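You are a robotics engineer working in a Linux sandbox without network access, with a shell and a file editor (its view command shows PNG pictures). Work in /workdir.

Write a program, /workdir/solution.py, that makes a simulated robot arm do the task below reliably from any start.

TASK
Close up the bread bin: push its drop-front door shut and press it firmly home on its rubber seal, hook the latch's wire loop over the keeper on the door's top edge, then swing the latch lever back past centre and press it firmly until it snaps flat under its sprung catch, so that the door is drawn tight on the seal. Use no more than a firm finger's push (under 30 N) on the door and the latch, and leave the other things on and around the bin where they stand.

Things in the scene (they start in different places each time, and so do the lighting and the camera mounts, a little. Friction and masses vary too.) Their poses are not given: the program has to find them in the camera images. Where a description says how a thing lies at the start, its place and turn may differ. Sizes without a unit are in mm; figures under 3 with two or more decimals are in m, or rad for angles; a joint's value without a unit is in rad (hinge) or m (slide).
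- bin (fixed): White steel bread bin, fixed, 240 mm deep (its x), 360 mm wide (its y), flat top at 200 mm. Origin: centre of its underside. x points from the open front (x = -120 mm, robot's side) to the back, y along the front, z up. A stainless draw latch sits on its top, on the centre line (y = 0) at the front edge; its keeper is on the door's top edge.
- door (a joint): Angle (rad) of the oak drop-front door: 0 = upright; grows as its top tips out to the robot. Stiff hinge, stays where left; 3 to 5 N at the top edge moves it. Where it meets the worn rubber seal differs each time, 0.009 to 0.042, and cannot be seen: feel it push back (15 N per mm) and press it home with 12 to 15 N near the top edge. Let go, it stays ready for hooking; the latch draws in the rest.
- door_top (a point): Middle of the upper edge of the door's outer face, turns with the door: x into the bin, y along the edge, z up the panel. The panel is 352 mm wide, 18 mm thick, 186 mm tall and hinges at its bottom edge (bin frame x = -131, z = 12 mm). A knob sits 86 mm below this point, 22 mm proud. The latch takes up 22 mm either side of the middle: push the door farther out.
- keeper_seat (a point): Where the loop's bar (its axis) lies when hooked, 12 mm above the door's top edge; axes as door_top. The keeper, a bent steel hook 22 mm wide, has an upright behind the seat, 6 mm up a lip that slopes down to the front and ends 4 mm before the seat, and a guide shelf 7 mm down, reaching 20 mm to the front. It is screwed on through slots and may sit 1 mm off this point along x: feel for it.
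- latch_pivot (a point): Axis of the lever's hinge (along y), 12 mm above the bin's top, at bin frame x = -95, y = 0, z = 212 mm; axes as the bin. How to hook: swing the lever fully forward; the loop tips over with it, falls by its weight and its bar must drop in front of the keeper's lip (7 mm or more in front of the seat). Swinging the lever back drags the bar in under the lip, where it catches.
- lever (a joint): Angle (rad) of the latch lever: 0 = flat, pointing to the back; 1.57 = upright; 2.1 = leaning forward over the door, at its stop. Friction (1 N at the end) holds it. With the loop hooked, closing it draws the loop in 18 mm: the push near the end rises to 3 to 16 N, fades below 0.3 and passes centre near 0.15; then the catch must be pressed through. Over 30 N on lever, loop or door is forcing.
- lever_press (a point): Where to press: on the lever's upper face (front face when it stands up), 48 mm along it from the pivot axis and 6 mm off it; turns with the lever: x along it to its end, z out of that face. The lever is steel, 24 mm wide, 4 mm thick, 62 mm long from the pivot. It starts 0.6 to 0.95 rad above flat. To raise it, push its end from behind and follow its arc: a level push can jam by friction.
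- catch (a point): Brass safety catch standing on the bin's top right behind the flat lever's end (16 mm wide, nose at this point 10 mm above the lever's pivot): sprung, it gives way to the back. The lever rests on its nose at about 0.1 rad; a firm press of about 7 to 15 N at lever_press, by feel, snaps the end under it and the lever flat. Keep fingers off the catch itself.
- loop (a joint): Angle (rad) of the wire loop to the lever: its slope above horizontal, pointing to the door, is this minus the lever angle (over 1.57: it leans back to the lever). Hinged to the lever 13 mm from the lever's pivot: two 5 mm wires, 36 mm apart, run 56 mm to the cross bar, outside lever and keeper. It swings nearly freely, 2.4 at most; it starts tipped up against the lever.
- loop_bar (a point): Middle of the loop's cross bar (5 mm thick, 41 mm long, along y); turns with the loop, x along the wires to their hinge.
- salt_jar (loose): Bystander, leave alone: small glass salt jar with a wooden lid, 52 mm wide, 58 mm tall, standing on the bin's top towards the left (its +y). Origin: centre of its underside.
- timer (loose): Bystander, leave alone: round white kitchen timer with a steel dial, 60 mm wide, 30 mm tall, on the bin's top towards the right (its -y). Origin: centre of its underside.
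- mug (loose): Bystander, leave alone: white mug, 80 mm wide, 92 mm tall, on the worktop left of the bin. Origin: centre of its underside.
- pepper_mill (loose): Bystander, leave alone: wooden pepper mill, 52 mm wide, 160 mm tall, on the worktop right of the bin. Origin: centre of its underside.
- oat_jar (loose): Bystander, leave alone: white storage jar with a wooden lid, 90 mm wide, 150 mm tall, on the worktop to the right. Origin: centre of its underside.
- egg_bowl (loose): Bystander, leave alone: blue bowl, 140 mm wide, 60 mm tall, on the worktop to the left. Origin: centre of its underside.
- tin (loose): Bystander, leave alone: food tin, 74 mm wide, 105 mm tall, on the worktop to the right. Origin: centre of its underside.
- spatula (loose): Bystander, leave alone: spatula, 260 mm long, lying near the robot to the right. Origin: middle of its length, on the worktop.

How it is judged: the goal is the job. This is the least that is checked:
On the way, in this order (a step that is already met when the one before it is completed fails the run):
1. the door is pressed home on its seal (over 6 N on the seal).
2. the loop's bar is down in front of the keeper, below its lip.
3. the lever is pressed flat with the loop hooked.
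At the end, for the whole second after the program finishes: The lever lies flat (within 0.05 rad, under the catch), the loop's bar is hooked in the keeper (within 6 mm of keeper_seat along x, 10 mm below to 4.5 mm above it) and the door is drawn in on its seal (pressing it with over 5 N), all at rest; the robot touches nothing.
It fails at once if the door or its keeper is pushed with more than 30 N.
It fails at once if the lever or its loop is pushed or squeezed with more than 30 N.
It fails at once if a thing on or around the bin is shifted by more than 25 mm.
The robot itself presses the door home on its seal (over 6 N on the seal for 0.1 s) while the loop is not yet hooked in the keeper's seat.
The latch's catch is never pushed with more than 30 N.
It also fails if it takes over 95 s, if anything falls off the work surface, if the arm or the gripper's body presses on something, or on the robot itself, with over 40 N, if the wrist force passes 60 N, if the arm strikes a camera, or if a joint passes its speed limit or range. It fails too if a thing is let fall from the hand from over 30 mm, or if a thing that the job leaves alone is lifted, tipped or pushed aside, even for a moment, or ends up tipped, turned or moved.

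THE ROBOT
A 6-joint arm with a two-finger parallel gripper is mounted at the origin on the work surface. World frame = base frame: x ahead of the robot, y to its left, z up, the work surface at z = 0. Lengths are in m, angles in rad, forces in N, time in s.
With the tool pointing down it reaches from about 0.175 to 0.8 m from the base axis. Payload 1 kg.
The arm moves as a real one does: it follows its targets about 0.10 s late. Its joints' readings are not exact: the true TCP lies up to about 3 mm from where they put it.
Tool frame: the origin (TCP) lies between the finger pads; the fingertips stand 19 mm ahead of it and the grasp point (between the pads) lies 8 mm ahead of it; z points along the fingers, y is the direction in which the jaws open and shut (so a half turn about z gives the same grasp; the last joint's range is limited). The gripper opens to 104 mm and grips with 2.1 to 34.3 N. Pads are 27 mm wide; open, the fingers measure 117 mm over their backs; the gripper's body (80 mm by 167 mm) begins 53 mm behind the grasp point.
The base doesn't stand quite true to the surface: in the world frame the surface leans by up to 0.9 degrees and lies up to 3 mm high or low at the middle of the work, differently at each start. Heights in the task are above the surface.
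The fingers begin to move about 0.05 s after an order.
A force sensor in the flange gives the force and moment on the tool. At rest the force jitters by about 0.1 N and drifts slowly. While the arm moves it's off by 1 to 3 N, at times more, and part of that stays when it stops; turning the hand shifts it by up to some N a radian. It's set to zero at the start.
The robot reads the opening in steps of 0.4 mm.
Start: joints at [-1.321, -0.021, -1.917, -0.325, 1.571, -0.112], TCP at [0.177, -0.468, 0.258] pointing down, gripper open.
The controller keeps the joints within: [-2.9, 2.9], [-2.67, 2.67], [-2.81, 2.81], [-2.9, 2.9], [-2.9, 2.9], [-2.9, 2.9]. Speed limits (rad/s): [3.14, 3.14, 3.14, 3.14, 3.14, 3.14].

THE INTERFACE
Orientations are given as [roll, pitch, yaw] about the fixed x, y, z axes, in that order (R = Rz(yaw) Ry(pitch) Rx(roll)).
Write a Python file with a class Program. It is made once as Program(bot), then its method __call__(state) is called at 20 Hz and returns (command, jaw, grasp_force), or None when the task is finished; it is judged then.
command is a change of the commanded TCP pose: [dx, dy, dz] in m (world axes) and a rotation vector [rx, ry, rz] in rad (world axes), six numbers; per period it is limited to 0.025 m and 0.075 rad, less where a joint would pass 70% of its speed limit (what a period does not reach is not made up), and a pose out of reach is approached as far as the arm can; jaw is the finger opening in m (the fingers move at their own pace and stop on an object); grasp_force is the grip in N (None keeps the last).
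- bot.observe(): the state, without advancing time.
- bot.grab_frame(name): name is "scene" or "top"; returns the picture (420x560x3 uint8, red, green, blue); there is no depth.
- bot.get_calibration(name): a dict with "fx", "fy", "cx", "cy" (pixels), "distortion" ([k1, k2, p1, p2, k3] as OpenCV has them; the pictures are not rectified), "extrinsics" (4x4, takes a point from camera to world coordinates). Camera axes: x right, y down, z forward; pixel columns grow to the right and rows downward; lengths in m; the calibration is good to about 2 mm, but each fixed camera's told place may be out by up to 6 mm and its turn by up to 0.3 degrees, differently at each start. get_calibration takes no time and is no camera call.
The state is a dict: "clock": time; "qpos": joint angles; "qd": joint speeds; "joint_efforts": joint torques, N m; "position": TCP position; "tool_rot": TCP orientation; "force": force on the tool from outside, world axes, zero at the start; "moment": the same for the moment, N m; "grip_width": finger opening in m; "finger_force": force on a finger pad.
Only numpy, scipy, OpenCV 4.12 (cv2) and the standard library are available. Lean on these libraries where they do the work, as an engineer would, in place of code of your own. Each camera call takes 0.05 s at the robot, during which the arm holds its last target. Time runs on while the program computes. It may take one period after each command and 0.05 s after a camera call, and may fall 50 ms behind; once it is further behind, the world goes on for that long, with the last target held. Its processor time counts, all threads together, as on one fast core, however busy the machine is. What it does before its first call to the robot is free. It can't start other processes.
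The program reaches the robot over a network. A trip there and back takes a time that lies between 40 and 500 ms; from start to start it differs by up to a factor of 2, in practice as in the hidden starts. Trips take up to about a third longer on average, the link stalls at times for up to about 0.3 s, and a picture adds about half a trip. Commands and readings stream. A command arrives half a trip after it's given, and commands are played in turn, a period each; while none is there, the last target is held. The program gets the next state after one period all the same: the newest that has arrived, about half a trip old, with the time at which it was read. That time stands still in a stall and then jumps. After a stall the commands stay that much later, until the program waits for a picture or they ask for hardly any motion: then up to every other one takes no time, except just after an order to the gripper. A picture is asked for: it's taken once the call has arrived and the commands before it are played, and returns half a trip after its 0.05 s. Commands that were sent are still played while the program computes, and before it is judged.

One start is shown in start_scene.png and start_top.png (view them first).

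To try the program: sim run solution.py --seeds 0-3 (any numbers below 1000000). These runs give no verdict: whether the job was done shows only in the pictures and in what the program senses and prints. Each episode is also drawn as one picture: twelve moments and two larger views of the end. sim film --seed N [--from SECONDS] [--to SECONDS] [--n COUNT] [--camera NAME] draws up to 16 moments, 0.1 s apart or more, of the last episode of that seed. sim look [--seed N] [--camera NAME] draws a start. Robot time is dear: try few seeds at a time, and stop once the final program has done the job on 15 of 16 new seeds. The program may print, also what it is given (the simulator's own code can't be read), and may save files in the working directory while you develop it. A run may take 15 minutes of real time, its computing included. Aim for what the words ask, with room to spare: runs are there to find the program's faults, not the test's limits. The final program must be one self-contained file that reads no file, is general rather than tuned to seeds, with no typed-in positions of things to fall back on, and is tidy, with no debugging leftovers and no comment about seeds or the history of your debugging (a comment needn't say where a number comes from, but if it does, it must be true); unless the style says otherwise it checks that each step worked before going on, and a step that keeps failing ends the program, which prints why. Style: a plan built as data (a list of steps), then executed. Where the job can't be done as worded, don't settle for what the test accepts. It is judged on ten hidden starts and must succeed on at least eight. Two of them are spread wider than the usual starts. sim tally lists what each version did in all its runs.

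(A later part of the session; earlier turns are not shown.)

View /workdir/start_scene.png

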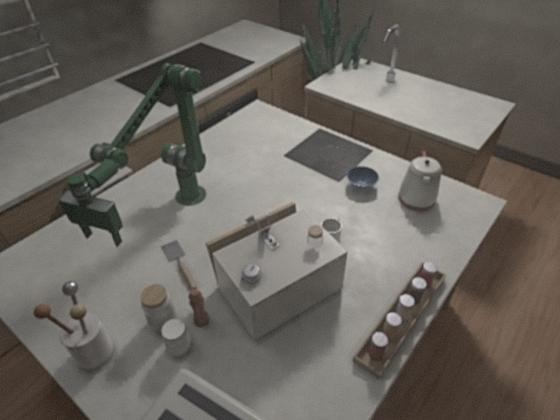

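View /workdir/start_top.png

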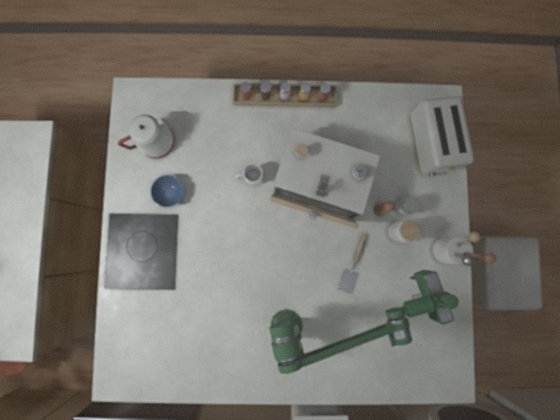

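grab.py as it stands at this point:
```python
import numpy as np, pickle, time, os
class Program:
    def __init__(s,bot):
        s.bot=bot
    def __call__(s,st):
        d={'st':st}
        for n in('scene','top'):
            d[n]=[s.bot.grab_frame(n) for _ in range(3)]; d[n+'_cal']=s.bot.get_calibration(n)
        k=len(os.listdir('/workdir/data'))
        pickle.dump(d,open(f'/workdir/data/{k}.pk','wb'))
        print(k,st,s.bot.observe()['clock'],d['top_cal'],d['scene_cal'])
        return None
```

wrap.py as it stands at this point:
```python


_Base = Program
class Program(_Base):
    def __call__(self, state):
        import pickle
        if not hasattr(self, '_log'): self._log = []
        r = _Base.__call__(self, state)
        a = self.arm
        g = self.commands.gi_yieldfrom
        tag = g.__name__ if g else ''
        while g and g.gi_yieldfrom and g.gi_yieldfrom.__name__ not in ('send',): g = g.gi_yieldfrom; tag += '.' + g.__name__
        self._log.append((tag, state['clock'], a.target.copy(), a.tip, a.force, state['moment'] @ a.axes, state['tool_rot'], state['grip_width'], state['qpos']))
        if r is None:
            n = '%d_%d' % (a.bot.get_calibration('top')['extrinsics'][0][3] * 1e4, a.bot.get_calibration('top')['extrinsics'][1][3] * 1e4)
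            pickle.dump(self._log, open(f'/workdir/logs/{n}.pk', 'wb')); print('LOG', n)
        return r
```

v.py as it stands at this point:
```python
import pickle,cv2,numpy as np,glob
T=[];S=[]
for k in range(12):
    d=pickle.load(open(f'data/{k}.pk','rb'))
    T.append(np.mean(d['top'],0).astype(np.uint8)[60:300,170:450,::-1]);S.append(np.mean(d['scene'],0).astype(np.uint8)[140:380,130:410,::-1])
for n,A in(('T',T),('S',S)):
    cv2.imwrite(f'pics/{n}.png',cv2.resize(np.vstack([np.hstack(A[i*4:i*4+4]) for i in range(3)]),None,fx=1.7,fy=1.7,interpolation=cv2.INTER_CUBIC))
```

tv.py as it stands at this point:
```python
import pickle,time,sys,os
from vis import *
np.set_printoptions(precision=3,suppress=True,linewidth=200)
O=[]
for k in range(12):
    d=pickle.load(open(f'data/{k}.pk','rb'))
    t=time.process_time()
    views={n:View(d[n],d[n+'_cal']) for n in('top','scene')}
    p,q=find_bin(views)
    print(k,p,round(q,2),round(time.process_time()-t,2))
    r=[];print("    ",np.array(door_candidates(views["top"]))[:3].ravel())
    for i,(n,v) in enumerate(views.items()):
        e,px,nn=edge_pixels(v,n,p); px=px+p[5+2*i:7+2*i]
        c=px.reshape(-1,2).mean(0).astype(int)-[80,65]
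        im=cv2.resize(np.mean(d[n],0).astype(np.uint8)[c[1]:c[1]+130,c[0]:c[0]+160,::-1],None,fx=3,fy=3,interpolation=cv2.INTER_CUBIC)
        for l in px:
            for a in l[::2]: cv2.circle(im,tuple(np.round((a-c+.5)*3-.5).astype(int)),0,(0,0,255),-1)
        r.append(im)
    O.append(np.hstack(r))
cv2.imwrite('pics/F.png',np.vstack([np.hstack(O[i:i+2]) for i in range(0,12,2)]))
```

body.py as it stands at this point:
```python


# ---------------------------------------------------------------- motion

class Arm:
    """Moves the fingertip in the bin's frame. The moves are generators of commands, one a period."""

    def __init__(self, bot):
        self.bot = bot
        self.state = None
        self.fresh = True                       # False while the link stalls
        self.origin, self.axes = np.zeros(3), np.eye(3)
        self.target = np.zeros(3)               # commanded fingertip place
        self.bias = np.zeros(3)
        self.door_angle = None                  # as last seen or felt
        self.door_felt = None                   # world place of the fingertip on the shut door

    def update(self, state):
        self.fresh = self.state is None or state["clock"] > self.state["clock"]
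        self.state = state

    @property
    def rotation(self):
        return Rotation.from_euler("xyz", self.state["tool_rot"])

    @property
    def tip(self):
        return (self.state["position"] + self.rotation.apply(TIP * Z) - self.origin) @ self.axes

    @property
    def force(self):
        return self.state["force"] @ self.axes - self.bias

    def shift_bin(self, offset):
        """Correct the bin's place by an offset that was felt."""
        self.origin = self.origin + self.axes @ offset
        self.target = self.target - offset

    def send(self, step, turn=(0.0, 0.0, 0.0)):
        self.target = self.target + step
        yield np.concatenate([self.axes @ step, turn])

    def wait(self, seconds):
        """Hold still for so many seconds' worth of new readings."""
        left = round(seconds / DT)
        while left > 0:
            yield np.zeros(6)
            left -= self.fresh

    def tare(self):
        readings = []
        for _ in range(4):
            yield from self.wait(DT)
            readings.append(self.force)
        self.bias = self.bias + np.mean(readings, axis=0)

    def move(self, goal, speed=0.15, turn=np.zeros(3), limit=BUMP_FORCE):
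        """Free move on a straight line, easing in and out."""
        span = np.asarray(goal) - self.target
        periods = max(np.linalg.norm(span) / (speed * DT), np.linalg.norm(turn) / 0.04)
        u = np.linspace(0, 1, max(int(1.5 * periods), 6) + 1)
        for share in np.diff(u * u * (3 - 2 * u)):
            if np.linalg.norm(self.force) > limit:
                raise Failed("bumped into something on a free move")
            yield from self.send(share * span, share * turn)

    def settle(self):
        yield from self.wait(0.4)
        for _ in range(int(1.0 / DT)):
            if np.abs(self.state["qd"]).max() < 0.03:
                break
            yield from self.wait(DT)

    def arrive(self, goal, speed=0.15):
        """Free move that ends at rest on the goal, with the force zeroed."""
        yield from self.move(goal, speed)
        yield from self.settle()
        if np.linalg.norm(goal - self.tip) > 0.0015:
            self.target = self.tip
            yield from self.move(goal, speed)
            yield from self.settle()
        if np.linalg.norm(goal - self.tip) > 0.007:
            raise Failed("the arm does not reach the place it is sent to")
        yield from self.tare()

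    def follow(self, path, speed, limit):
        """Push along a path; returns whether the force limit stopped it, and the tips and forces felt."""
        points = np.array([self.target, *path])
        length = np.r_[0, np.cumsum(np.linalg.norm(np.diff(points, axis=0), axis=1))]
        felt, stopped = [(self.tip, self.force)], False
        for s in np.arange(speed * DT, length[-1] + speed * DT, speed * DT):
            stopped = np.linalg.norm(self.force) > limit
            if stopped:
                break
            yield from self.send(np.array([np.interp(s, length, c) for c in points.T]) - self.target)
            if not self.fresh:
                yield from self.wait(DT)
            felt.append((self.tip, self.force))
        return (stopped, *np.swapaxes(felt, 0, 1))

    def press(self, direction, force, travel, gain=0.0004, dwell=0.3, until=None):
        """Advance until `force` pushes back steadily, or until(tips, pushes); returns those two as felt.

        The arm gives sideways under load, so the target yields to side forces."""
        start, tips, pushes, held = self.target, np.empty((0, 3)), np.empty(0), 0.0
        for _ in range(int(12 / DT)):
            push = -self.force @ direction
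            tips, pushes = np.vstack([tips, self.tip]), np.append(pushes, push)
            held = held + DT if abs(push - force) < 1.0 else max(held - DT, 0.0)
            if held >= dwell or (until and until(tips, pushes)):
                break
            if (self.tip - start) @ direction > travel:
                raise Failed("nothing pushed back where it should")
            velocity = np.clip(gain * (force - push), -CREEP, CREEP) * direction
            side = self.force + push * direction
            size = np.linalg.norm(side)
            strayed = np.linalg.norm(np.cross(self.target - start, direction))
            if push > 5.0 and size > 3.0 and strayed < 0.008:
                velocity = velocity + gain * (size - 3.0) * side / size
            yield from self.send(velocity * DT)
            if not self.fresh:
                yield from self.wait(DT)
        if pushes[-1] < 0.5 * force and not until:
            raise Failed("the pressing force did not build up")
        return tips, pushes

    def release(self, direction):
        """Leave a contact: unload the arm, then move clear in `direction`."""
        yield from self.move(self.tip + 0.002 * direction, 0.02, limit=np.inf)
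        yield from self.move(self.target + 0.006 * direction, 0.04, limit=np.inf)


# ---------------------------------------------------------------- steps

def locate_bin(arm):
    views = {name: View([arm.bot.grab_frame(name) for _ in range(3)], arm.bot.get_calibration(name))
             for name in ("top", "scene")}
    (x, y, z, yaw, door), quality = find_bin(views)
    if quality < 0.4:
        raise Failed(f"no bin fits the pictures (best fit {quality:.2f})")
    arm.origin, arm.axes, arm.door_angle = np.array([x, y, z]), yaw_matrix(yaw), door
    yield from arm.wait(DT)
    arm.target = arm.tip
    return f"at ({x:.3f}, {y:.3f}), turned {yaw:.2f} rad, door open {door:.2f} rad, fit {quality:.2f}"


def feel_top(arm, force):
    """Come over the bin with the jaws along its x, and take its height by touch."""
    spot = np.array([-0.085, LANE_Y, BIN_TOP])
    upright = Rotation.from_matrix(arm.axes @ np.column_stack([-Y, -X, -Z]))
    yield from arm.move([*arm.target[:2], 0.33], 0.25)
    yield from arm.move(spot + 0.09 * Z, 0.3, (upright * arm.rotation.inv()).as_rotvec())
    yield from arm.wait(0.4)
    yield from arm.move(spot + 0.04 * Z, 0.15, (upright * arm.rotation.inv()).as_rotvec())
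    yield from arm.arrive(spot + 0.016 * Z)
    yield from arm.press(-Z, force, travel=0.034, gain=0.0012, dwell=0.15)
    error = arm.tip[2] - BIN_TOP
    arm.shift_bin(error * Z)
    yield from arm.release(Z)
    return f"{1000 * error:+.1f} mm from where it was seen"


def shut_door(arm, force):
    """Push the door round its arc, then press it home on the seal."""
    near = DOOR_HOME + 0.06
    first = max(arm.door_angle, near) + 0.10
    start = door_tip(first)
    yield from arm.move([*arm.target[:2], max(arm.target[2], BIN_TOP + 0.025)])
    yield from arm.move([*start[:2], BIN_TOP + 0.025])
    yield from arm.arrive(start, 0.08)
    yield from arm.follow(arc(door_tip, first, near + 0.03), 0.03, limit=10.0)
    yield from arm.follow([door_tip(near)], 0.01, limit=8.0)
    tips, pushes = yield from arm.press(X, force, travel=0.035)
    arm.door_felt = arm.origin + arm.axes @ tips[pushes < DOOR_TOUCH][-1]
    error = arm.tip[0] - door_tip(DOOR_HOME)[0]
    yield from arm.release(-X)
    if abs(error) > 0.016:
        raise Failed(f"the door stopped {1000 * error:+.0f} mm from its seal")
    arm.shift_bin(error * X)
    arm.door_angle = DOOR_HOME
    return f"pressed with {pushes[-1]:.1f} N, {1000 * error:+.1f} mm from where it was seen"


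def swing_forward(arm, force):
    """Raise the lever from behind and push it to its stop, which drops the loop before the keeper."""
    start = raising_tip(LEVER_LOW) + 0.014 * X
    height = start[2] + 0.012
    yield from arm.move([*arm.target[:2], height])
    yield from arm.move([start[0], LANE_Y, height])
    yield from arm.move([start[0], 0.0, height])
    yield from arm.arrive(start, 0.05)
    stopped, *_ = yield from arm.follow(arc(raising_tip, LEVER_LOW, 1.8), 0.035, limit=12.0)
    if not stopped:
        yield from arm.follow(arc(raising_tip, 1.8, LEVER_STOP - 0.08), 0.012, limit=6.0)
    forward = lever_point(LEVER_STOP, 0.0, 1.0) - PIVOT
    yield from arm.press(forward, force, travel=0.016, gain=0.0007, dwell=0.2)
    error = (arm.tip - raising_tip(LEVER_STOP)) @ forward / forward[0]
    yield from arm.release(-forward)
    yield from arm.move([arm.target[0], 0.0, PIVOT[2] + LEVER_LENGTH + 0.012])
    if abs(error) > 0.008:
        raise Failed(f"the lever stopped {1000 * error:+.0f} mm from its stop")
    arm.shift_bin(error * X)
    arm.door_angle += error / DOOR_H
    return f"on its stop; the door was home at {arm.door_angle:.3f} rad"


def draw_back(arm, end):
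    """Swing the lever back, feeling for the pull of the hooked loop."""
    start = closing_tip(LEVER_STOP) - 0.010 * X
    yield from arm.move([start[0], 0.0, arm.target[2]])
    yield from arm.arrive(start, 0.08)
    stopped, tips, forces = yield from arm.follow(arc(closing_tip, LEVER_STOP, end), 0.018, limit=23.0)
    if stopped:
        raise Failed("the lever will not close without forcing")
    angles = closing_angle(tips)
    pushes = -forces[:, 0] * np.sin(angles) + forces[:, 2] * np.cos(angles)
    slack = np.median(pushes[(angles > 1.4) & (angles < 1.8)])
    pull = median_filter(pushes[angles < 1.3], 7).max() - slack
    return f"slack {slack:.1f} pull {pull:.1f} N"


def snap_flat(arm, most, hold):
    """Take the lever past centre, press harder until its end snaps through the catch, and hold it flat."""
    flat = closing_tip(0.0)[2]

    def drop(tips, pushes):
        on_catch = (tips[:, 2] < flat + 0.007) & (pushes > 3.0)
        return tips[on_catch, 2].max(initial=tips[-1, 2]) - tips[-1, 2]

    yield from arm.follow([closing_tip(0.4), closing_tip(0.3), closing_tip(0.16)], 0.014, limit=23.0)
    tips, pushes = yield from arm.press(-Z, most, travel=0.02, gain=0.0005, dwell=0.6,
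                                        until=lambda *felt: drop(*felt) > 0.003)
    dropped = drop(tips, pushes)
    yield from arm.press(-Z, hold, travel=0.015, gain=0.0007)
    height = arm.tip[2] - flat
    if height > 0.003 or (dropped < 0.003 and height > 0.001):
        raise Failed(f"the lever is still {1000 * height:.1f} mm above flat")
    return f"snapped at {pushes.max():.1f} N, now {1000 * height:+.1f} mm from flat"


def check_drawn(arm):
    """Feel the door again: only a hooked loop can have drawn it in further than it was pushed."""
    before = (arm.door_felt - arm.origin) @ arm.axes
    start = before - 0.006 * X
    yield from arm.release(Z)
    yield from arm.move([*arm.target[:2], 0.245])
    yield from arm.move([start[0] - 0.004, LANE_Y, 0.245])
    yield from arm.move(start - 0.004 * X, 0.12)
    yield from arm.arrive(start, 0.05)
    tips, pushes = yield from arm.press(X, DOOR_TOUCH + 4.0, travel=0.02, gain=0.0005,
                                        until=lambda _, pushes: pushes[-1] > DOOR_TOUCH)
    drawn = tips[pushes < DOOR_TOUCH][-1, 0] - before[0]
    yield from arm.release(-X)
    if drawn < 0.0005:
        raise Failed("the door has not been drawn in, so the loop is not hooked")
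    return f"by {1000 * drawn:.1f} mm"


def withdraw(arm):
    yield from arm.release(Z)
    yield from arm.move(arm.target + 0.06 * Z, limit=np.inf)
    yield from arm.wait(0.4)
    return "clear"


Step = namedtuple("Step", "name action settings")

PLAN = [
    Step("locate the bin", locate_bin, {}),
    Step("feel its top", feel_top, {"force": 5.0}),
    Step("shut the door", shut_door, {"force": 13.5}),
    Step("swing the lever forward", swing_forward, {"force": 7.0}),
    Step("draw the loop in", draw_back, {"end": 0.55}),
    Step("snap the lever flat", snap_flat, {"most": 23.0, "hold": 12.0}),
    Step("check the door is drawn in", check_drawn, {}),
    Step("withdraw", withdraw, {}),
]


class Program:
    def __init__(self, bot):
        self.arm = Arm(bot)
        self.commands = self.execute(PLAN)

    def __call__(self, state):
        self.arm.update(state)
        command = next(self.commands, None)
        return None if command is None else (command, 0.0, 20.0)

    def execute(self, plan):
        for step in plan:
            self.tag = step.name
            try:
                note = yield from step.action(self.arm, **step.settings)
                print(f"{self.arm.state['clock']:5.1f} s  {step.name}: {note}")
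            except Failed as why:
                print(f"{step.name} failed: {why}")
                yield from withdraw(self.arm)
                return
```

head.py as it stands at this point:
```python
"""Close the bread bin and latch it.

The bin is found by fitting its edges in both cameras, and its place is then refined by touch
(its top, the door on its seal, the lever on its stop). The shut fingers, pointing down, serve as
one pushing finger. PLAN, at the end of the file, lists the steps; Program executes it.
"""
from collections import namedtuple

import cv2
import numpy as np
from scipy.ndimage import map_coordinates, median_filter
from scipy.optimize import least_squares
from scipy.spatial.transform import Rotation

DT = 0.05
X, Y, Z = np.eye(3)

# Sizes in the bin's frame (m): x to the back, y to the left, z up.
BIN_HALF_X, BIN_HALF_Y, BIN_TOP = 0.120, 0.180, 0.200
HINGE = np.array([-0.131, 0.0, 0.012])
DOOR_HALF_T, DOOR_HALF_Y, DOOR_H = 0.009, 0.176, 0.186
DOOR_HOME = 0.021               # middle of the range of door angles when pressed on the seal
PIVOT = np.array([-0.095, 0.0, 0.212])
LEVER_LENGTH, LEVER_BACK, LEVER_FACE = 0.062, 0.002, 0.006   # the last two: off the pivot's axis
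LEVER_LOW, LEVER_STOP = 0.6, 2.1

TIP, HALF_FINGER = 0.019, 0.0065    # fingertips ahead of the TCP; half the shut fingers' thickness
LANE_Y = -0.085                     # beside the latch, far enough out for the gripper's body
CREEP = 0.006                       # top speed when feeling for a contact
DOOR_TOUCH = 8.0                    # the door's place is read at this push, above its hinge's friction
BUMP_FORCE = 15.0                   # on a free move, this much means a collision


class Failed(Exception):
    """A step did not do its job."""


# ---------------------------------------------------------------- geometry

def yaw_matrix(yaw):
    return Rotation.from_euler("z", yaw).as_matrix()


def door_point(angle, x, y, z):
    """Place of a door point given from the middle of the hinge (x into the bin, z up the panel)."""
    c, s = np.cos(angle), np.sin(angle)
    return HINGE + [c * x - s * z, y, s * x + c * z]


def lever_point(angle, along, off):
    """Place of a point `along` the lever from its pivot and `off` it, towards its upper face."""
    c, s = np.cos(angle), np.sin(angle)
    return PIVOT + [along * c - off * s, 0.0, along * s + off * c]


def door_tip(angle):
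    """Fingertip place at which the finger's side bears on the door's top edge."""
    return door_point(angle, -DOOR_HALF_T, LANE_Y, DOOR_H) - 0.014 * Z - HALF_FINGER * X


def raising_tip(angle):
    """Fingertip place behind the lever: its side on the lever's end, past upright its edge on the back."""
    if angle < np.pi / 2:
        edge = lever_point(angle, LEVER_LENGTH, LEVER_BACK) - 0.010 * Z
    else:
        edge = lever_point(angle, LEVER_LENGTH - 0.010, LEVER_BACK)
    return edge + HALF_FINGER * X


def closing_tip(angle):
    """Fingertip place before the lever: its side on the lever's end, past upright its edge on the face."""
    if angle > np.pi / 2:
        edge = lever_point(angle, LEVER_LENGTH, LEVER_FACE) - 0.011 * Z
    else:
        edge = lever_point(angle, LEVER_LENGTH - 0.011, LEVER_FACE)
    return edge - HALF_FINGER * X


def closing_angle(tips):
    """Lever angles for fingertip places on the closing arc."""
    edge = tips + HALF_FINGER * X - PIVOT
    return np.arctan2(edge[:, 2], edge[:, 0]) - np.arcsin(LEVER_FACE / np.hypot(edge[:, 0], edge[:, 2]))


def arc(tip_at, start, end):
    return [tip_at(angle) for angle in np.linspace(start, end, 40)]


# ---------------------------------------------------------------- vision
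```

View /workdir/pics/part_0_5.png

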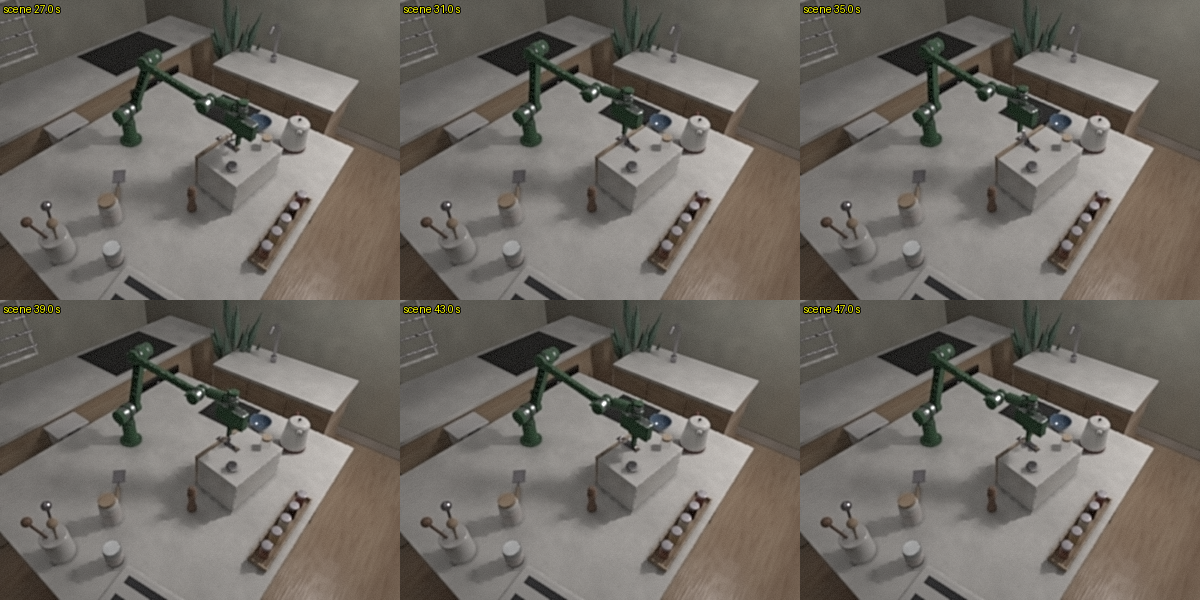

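```bash
cd /workdir; sim run grab.py --seeds 20-39 | tail -1; cat head.py vis2.py > vv.py; cat > tv2.py <<'E'
import pickle,time,glob
from vv import *
np.set_printoptions(precision=3,suppress=True,linewidth=200)
for n in ['3111_526','3046_455','3236_535','3189_433','3142_437','3579_339']:
    L=[l for l in pickle.load(open(f'logs/{n}.pk','rb')) if l[0].startswith('draw_back.fol')]
    t=np.array([l[3] for l in L]);f=np.array([l[4] for l in L]);a=closing_angle(t);p=-f[:,0]*np.sin(a)+f[:,2]*np.cos(a)
    print(n,np.array([np.median(p[abs(a-c)<.06]) for c in np.arange(1.8,.6,-.1)]).round(1))
O=[]
for k in range(12,len(glob.glob('data/*'))):
    d=pickle.load(open(f'data/{k}.pk','rb'))
    views={n:View(d[n],d[n+'_cal']) for n in('top','scene')}
    p,q=find_bin(views); print(k,p,round(q,2))
    v=views['top'];e,px,nn=edge_pixels(v,'top',p)
    c=px.reshape(-1,2).mean(0).astype(int)-[70,60]
    im=cv2.resize(np.mean(d['top'],0).astype(np.uint8)[c[1]:c[1]+115,c[0]:c[0]+140,::-1],None,fx=2.6,fy=2.6,interpolation=cv2.INTER_CUBIC)
    for l in px:
        for a in l[::2]: cv2.circle(im,tuple(np.round((a-c+.5)*2.6-.5).astype(int)),1,(0,0,255),-1)
    O.append(im)
cv2.imwrite('pics/F.png',np.vstack([np.hstack(O[i:i+5]) for i in range(0,len(O)-4,5)]))
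E
OMP_NUM_THREADS=1 python3 tv2.py
```

View /workdir/pics/F.png

```text
20 run
3111_526 [1.3 0.9 1.2 1.4 1.5 2.6 4.1 4.8 5.8 5.7 5.3 5.  4.1]
3046_455 [1.2 1.2 1.5 1.7 1.7 1.5 1.9 1.6 2.1 2.9 3.5 3.1 2.9]
3236_535 [1.  1.2 1.2 1.3 1.3 1.2 2.2 3.1 3.9 4.3 4.4 4.1 4.1]
3189_433 [1.4 1.2 1.  1.1 1.3 1.  1.3 1.7 1.2 1.6 1.9 2.3 2. ]
3142_437 [1.1 0.9 0.7 0.9 3.  4.4 5.6 6.4 6.8 6.8 6.6 5.7 nan]
3579_339 [1.3 0.9 1.2 1.3 1.4 1.2 1.  2.2 2.6 2.8 3.1 3.  2.9]
12 [ 0.663 -0.075  0.001  0.013  0.193] 0.69
13 [ 0.673  0.112  0.002 -0.236  0.24 ] 0.76
14 [ 0.669  0.106  0.001 -0.245  0.241] 0.72
15 [0.712 0.051 0.001 0.091 0.199] 0.62
16 [ 0.608 -0.059 -0.004  0.009  0.227] 0.67
17 [ 0.613 -0.146 -0.003  0.126  0.271] 0.68
18 [ 0.668 -0.138 -0.003 -0.08   0.152] 0.65
19 [0.663 0.058 0.    0.306 0.191] 0.69
20 [ 0.681  0.03  -0.003  0.055  0.273] 0.63
21 [ 0.682 -0.057 -0.001 -0.139  0.143] 0.77
22 [ 0.704  0.076  0.002 -0.274  0.13 ] 0.69
23 [ 0.626 -0.12   0.002 -0.015  0.248] 0.71
24 [ 0.695  0.109 -0.    -0.103  0.244] 0.75
25 [ 0.715  0.078  0.    -0.151  0.226] 0.78
26 [ 0.613  0.038 -0.     0.094  0.214] 0.73
27 [ 0.607  0.07  -0.002  0.273  0.148] 0.61
28 [ 0.652  0.114 -0.001  0.124  0.179] 0.72
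29 [ 0.669  0.081  0.    -0.059  0.249] 0.66
30 [ 0.673 -0.089 -0.     0.076  0.3  ] 0.62
31 [ 0.71   0.021  0.    -0.108  0.226] 0.68
numpy/_core/fromnumeric.py:3860: RuntimeWarning: Mean of empty slice.
  return _methods._mean(a, axis=axis, dtype=dtype,
numpy/_core/_methods.py:144: RuntimeWarning: invalid value encountered in scalar divide
  ret = ret.dtype.type(ret / rcount)
```

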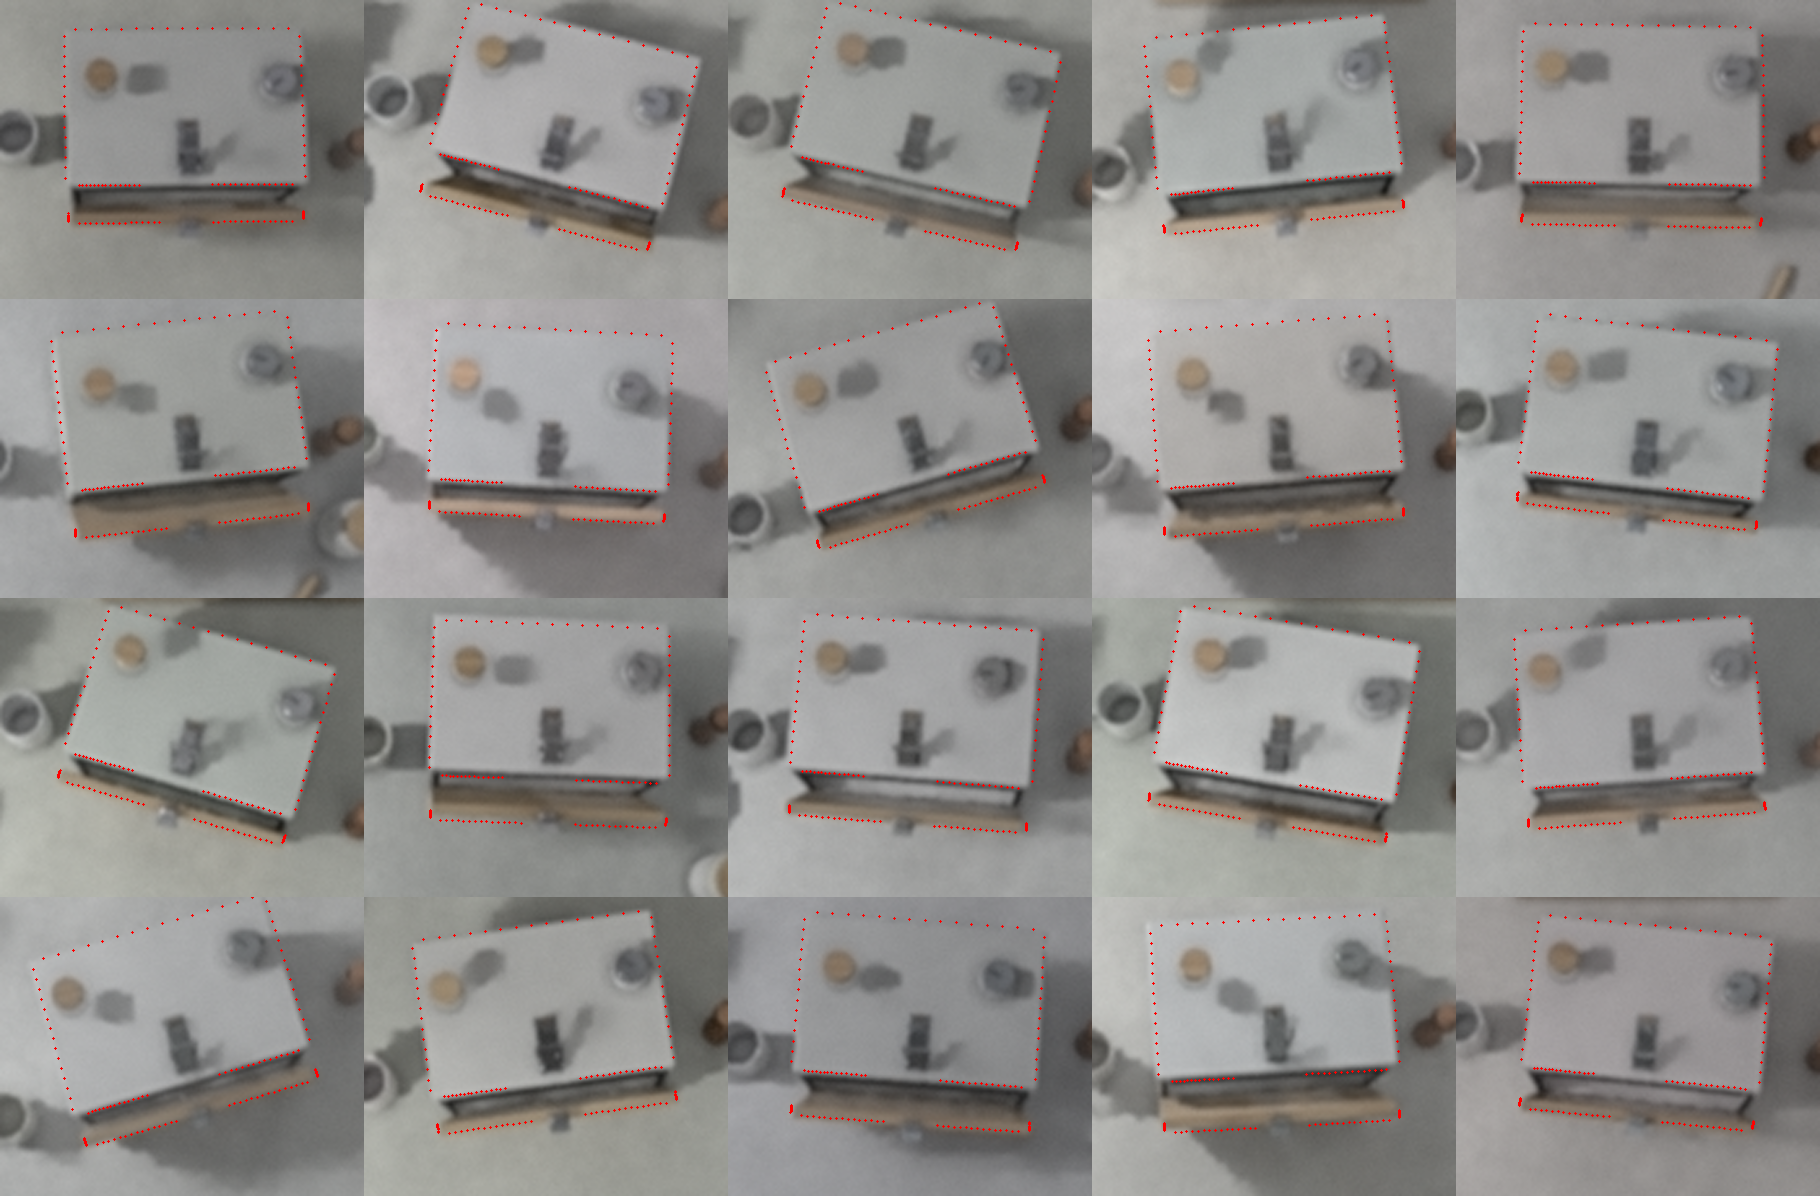

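```bash
cd /workdir; python3 - <<'E'
s=open('body.py').read()
def rep(a,b):
    global s
    assert s.count(a)==1,a
    s=s.replace(a,b)
rep("""        self.door_angle = None                  # as last seen or felt
""","""        self.door_open = None                   # the door's angle as seen at the start
        self.door_home = None                   # its angle on the seal, as felt
""")
rep("""        self.fresh = self.state is None or state["clock"] > self.state["clock"]
        self.state = state
""","""        previous, self.state = self.state, state
        if previous is None:
            self.target = self.tip
        else:
            self.fresh = state["clock"] > previous["clock"]
""")
rep("arm.origin, arm.axes, arm.door_angle =","arm.origin, arm.axes, arm.door_open =")
rep("max(arm.door_angle, near) + 0.10","max(arm.door_open, near) + 0.14")
rep("""    yield from arm.move([*arm.target[:2], max(arm.target[2], BIN_TOP + 0.025)])
    yield from arm.move([*start[:2], BIN_TOP + 0.025])
""","""    height = max(arm.target[2], BIN_TOP + 0.025)
    yield from arm.move([*arm.target[:2], height])
    yield from arm.move([*start[:2], height])
""")
rep("    arm.door_angle = DOOR_HOME\n","")
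rep("""    arm.door_angle += error / DOOR_H
    return f"on its stop; the door was home at {arm.door_angle:.3f} rad\"""","""    arm.door_home = DOOR_HOME + error / DOOR_H
    return f"on its stop; the door is home at about {arm.door_home:.3f} rad\"""")
rep("abs(push - force) < 1.0","abs(push - force) < 0.8")
rep("""            velocity = np.clip(gain * (force - push), -CREEP, CREEP) * direction
""","""            lack = force - push
            speed = gain * lack + 0.0005 * np.clip(lack, -1, 1)     # the last term works through joint friction
            velocity = np.clip(speed, -CREEP, CREEP) * direction
""")
rep("""            size = np.linalg.norm(side)
""","""            excess = np.linalg.norm(side) - max(3.0, 0.4 * push)
""")
rep("""            if push > 5.0 and size > 3.0 and strayed < 0.008:
                velocity = velocity + gain * (size - 3.0) * side / size
""","""            if push > 5.0 and excess > 0 and strayed < 0.008:
                velocity = velocity + gain * excess * side / np.linalg.norm(side)
""")
rep("gain=0.0004, dwell=0.3","gain=0.00035, dwell=0.3")
rep("if pushes[-1] < 0.5 * force and not until","if pushes[-1] < 0.85 * force and not until")
rep("gain=0.0012, dwell=0.15","gain=0.0011, dwell=0.1")
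rep('''    """Swing the lever back, feeling for the pull of the hooked loop."""''','''    """Swing the lever back to `end`, feeling for the pull of the hooked loop.

    A seal that stands far out leaves the bar least room to drop past the lip, and also pulls
    early. With a flatter seal the pull is too faint to insist on; check_drawn has the last word."""''')
rep("(angles > 1.4) & (angles < 1.8)","(angles > 1.5) & (angles < 1.9)")
rep('''    return f"slack {slack:.1f} pull {pull:.1f} N"''','''    if arm.door_home > 0.035 and pull < 1.0:
        raise Failed("the loop does not pull on the keeper")
    return f"it pulls with {pull:.1f} N so far"''')
rep("def snap_flat(arm, most, hold):","def snap_flat(arm, start, most, hold):")
rep("""    yield from arm.follow([closing_tip(0.4), closing_tip(0.3), closing_tip(0.16)], 0.014, limit=23.0)
""","""    stopped, *_ = yield from arm.follow(arc(closing_tip, start, 0.16), 0.015, limit=most)
    if stopped:
        raise Failed("the lever will not pass centre without forcing")
""")
rep("gain=0.0005, dwell=0.6","gain=0.0004, dwell=0.6")
rep("travel=0.015, gain=0.0007)","travel=0.015, gain=0.0005)")
rep("travel=0.016, gain=0.0007, dwell=0.2","travel=0.016, gain=0.0006, dwell=0.2")
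rep("start = before - 0.006 * X","start = before - 0.004 * X")
rep("""    yield from arm.move([start[0] - 0.004, LANE_Y, 0.245])
    yield from arm.move(start - 0.004 * X, 0.12)
""","""    yield from arm.move([start[0] - 0.008, LANE_Y, 0.245])
    yield from arm.move(start - 0.008 * X, 0.12)
""")
rep("""DOOR_TOUCH + 4.0, travel=0.02, gain=0.0005,
""","""DOOR_TOUCH + 4.0, travel=0.02, gain=0.00025,
""")
rep('"the door has not been drawn in, so the loop is not hooked"','f"it is only {1000 * drawn:.1f} mm further in; the loop may not be hooked"')
rep("""    yield from arm.move(arm.target + 0.06 * Z, limit=np.inf)
""","""    yield from arm.move(arm.target + 0.07 * Z, limit=np.inf)
""")
rep("def withdraw(arm):\n",'def withdraw(arm):\n    """Lift the finger straight up, clear of everything."""\n')
rep("def locate_bin(arm):\n",'def locate_bin(arm):\n    """Find the bin and its door in the pictures; all later moves are in the bin\'s frame."""\n')
s=s[:s.index('Step = namedtuple')]+'''# ---------------------------------------------------------------- plan

# After a failure the finger withdraws and the plan resumes `back` steps earlier, `tries` times in all.
Step = namedtuple("Step", "name action settings tries back", defaults=(2, 0))

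PLAN = [
    Step("locate the bin", locate_bin, {}, tries=3),
    Step("feel its top", feel_top, {"force": 5.0}),
    Step("shut the door", shut_door, {"force": 14.0}),
    Step("swing the lever forward", swing_forward, {"force": 7.0}, back=1),
    Step("draw the loop in", draw_back, {"end": 0.85}, back=2),
    Step("snap the lever flat", snap_flat, {"start": 0.85, "most": 23.0, "hold": 12.0}),
    Step("check the door is drawn in", check_drawn, {}, tries=1),
    Step("withdraw", withdraw, {}, tries=1),
]


class Program:
    def __init__(self, bot):
        self.arm = Arm(bot)
        self.commands = self.execute(PLAN)

    def __call__(self, state):
        self.arm.update(state)
        command = next(self.commands, None)
        return None if command is None else (command, 0.0, GRIP_FORCE)

    def execute(self, plan):
        index, failures = 0, Counter()
        while index < len(plan):
            step = plan[index]
            try:
                note = yield from step.action(self.arm, **step.settings)
            except Failed as why:
                print(f"{self.arm.state['clock']:5.1f} s  {step.name} FAILED: {why}")
                yield from withdraw(self.arm)
                failures[index] += 1
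                if failures[index] >= step.tries:
                    print(f"Stopping: could not {step.name}.")
                    return
                index -= step.back
            else:
                print(f"{self.arm.state['clock']:5.1f} s  {step.name}: {note}")
                index += 1
'''
open('body.py','w').write(s)
s=open('head.py').read()
rep("import namedtuple","import Counter, namedtuple")
rep("CREEP = ","GRIP_FORCE = 20.0                   # keeps the fingers shut\nCREEP = ")
rep("# middle of the range of door angles when pressed on the seal","# a middling door angle when pressed on the seal")
open('head.py','w').write(s)
E
cat head.py vis2.py body.py > solution.py; cat solution.py wrap.py > exp.py; time sim run solution.py --seeds 100-103
```

```text
seed 100: ran (55.68 s, 1.07 s of it while the program computed)
  peaks (forces smoothed over 0.04 s; joint_speed as a share of its limit): {'wrist_N': 15.59, 'joint_speed': 0.34}
  printed:
      2.2 s  locate the bin: at (0.596, 0.128), turned -0.27 rad, door open 0.29 rad, fit 0.82
     12.7 s  feel its top: -3.5 mm from where it was seen
     23.1 s  shut the door: pressed with 13.3 N, -1.9 mm from where it was seen
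     34.2 s  swing the lever forward: on its stop; the door is home at about 0.020 rad
     40.2 s  draw the loop in: it pulls with 2.5 N so far
     45.5 s  snap the lever flat: snapped at 11.5 N, now -1.1 mm from flat
     52.5 s  check the door is drawn in: by 2.5 mm
     54.3 s  withdraw: clear
seed 101: ran (55.68 s, 0.61 s of it while the program computed)
  peaks (forces smoothed over 0.04 s; joint_speed as a share of its limit): {'wrist_N': 17.72, 'joint_speed': 0.25}
  printed:
      1.5 s  locate the bin: at (0.682, -0.125), turned 0.06 rad, door open 0.17 rad, fit 0.69
     11.4 s  feel its top: -1.0 mm from where it was seen
     22.2 s  shut the door: pressed with 13.6 N, +4.0 mm from where it was seen
     33.0 s  swing the lever forward: on its stop; the door is home at about 0.004 rad
     39.0 s  draw the loop in: it pulls with 0.1 N so far
     45.0 s  snap the lever flat: snapped at 13.3 N, now -0.5 mm from flat
     52.5 s  check the door is drawn in: by 0.9 mm
     54.3 s  withdraw: clear
seed 102: ran (56.25 s, 1.03 s of it while the program computed)
  peaks (forces smoothed over 0.04 s; joint_speed as a share of its limit): {'wrist_N': 16.18, 'joint_speed': 0.3}
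  printed:
      2.0 s  locate the bin: at (0.686, 0.104), turned -0.19 rad, door open 0.13 rad, fit 0.75
     13.9 s  feel its top: -6.3 mm from where it was seen
     22.8 s  shut the door: pressed with 13.4 N, -0.3 mm from where it was seen
     33.8 s  swing the lever forward: on its stop; the door is home at about 0.027 rad
     40.0 s  draw the loop in: it pulls with 2.9 N so far
     46.0 s  snap the lever flat: snapped at 12.1 N, now +0.1 mm from flat
     53.1 s  check the door is drawn in: by 2.3 mm
     54.8 s  withdraw: clear
seed 103: ran (54.08 s, 0.95 s of it while the program computed)
  peaks (forces smoothed over 0.04 s; joint_speed as a share of its limit): {'wrist_N': 17.35, 'joint_speed': 0.24}
  printed:
      2.0 s  locate the bin: at (0.659, 0.056), turned 0.21 rad, door open 0.28 rad, fit 0.63
     11.5 s  feel its top: +1.8 mm from where it was seen
     22.4 s  shut the door: pressed with 13.6 N, +2.1 mm from where it was seen
     32.8 s  swing the lever forward: on its stop; the door is home at about 0.014 rad
     38.8 s  draw the loop in: it pulls with 2.4 N so far
     43.8 s  snap the lever flat: snapped at 12.8 N, now -0.2 mm from flat
     50.9 s  check the door is drawn in: by 2.2 mm
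     52.7 s  withdraw: clear
seed 100 drawn, picture: /workdir/pics/film_45_100.png
seed 101 drawn, picture: /workdir/pics/film_45_101.png
seed 102 drawn, picture: /workdir/pics/film_45_102.png
seed 103 drawn, picture: /workdir/pics/film_45_103.png
4 run

real	1m0.459s
user	0m0.021s
sys	0m0.007s
```

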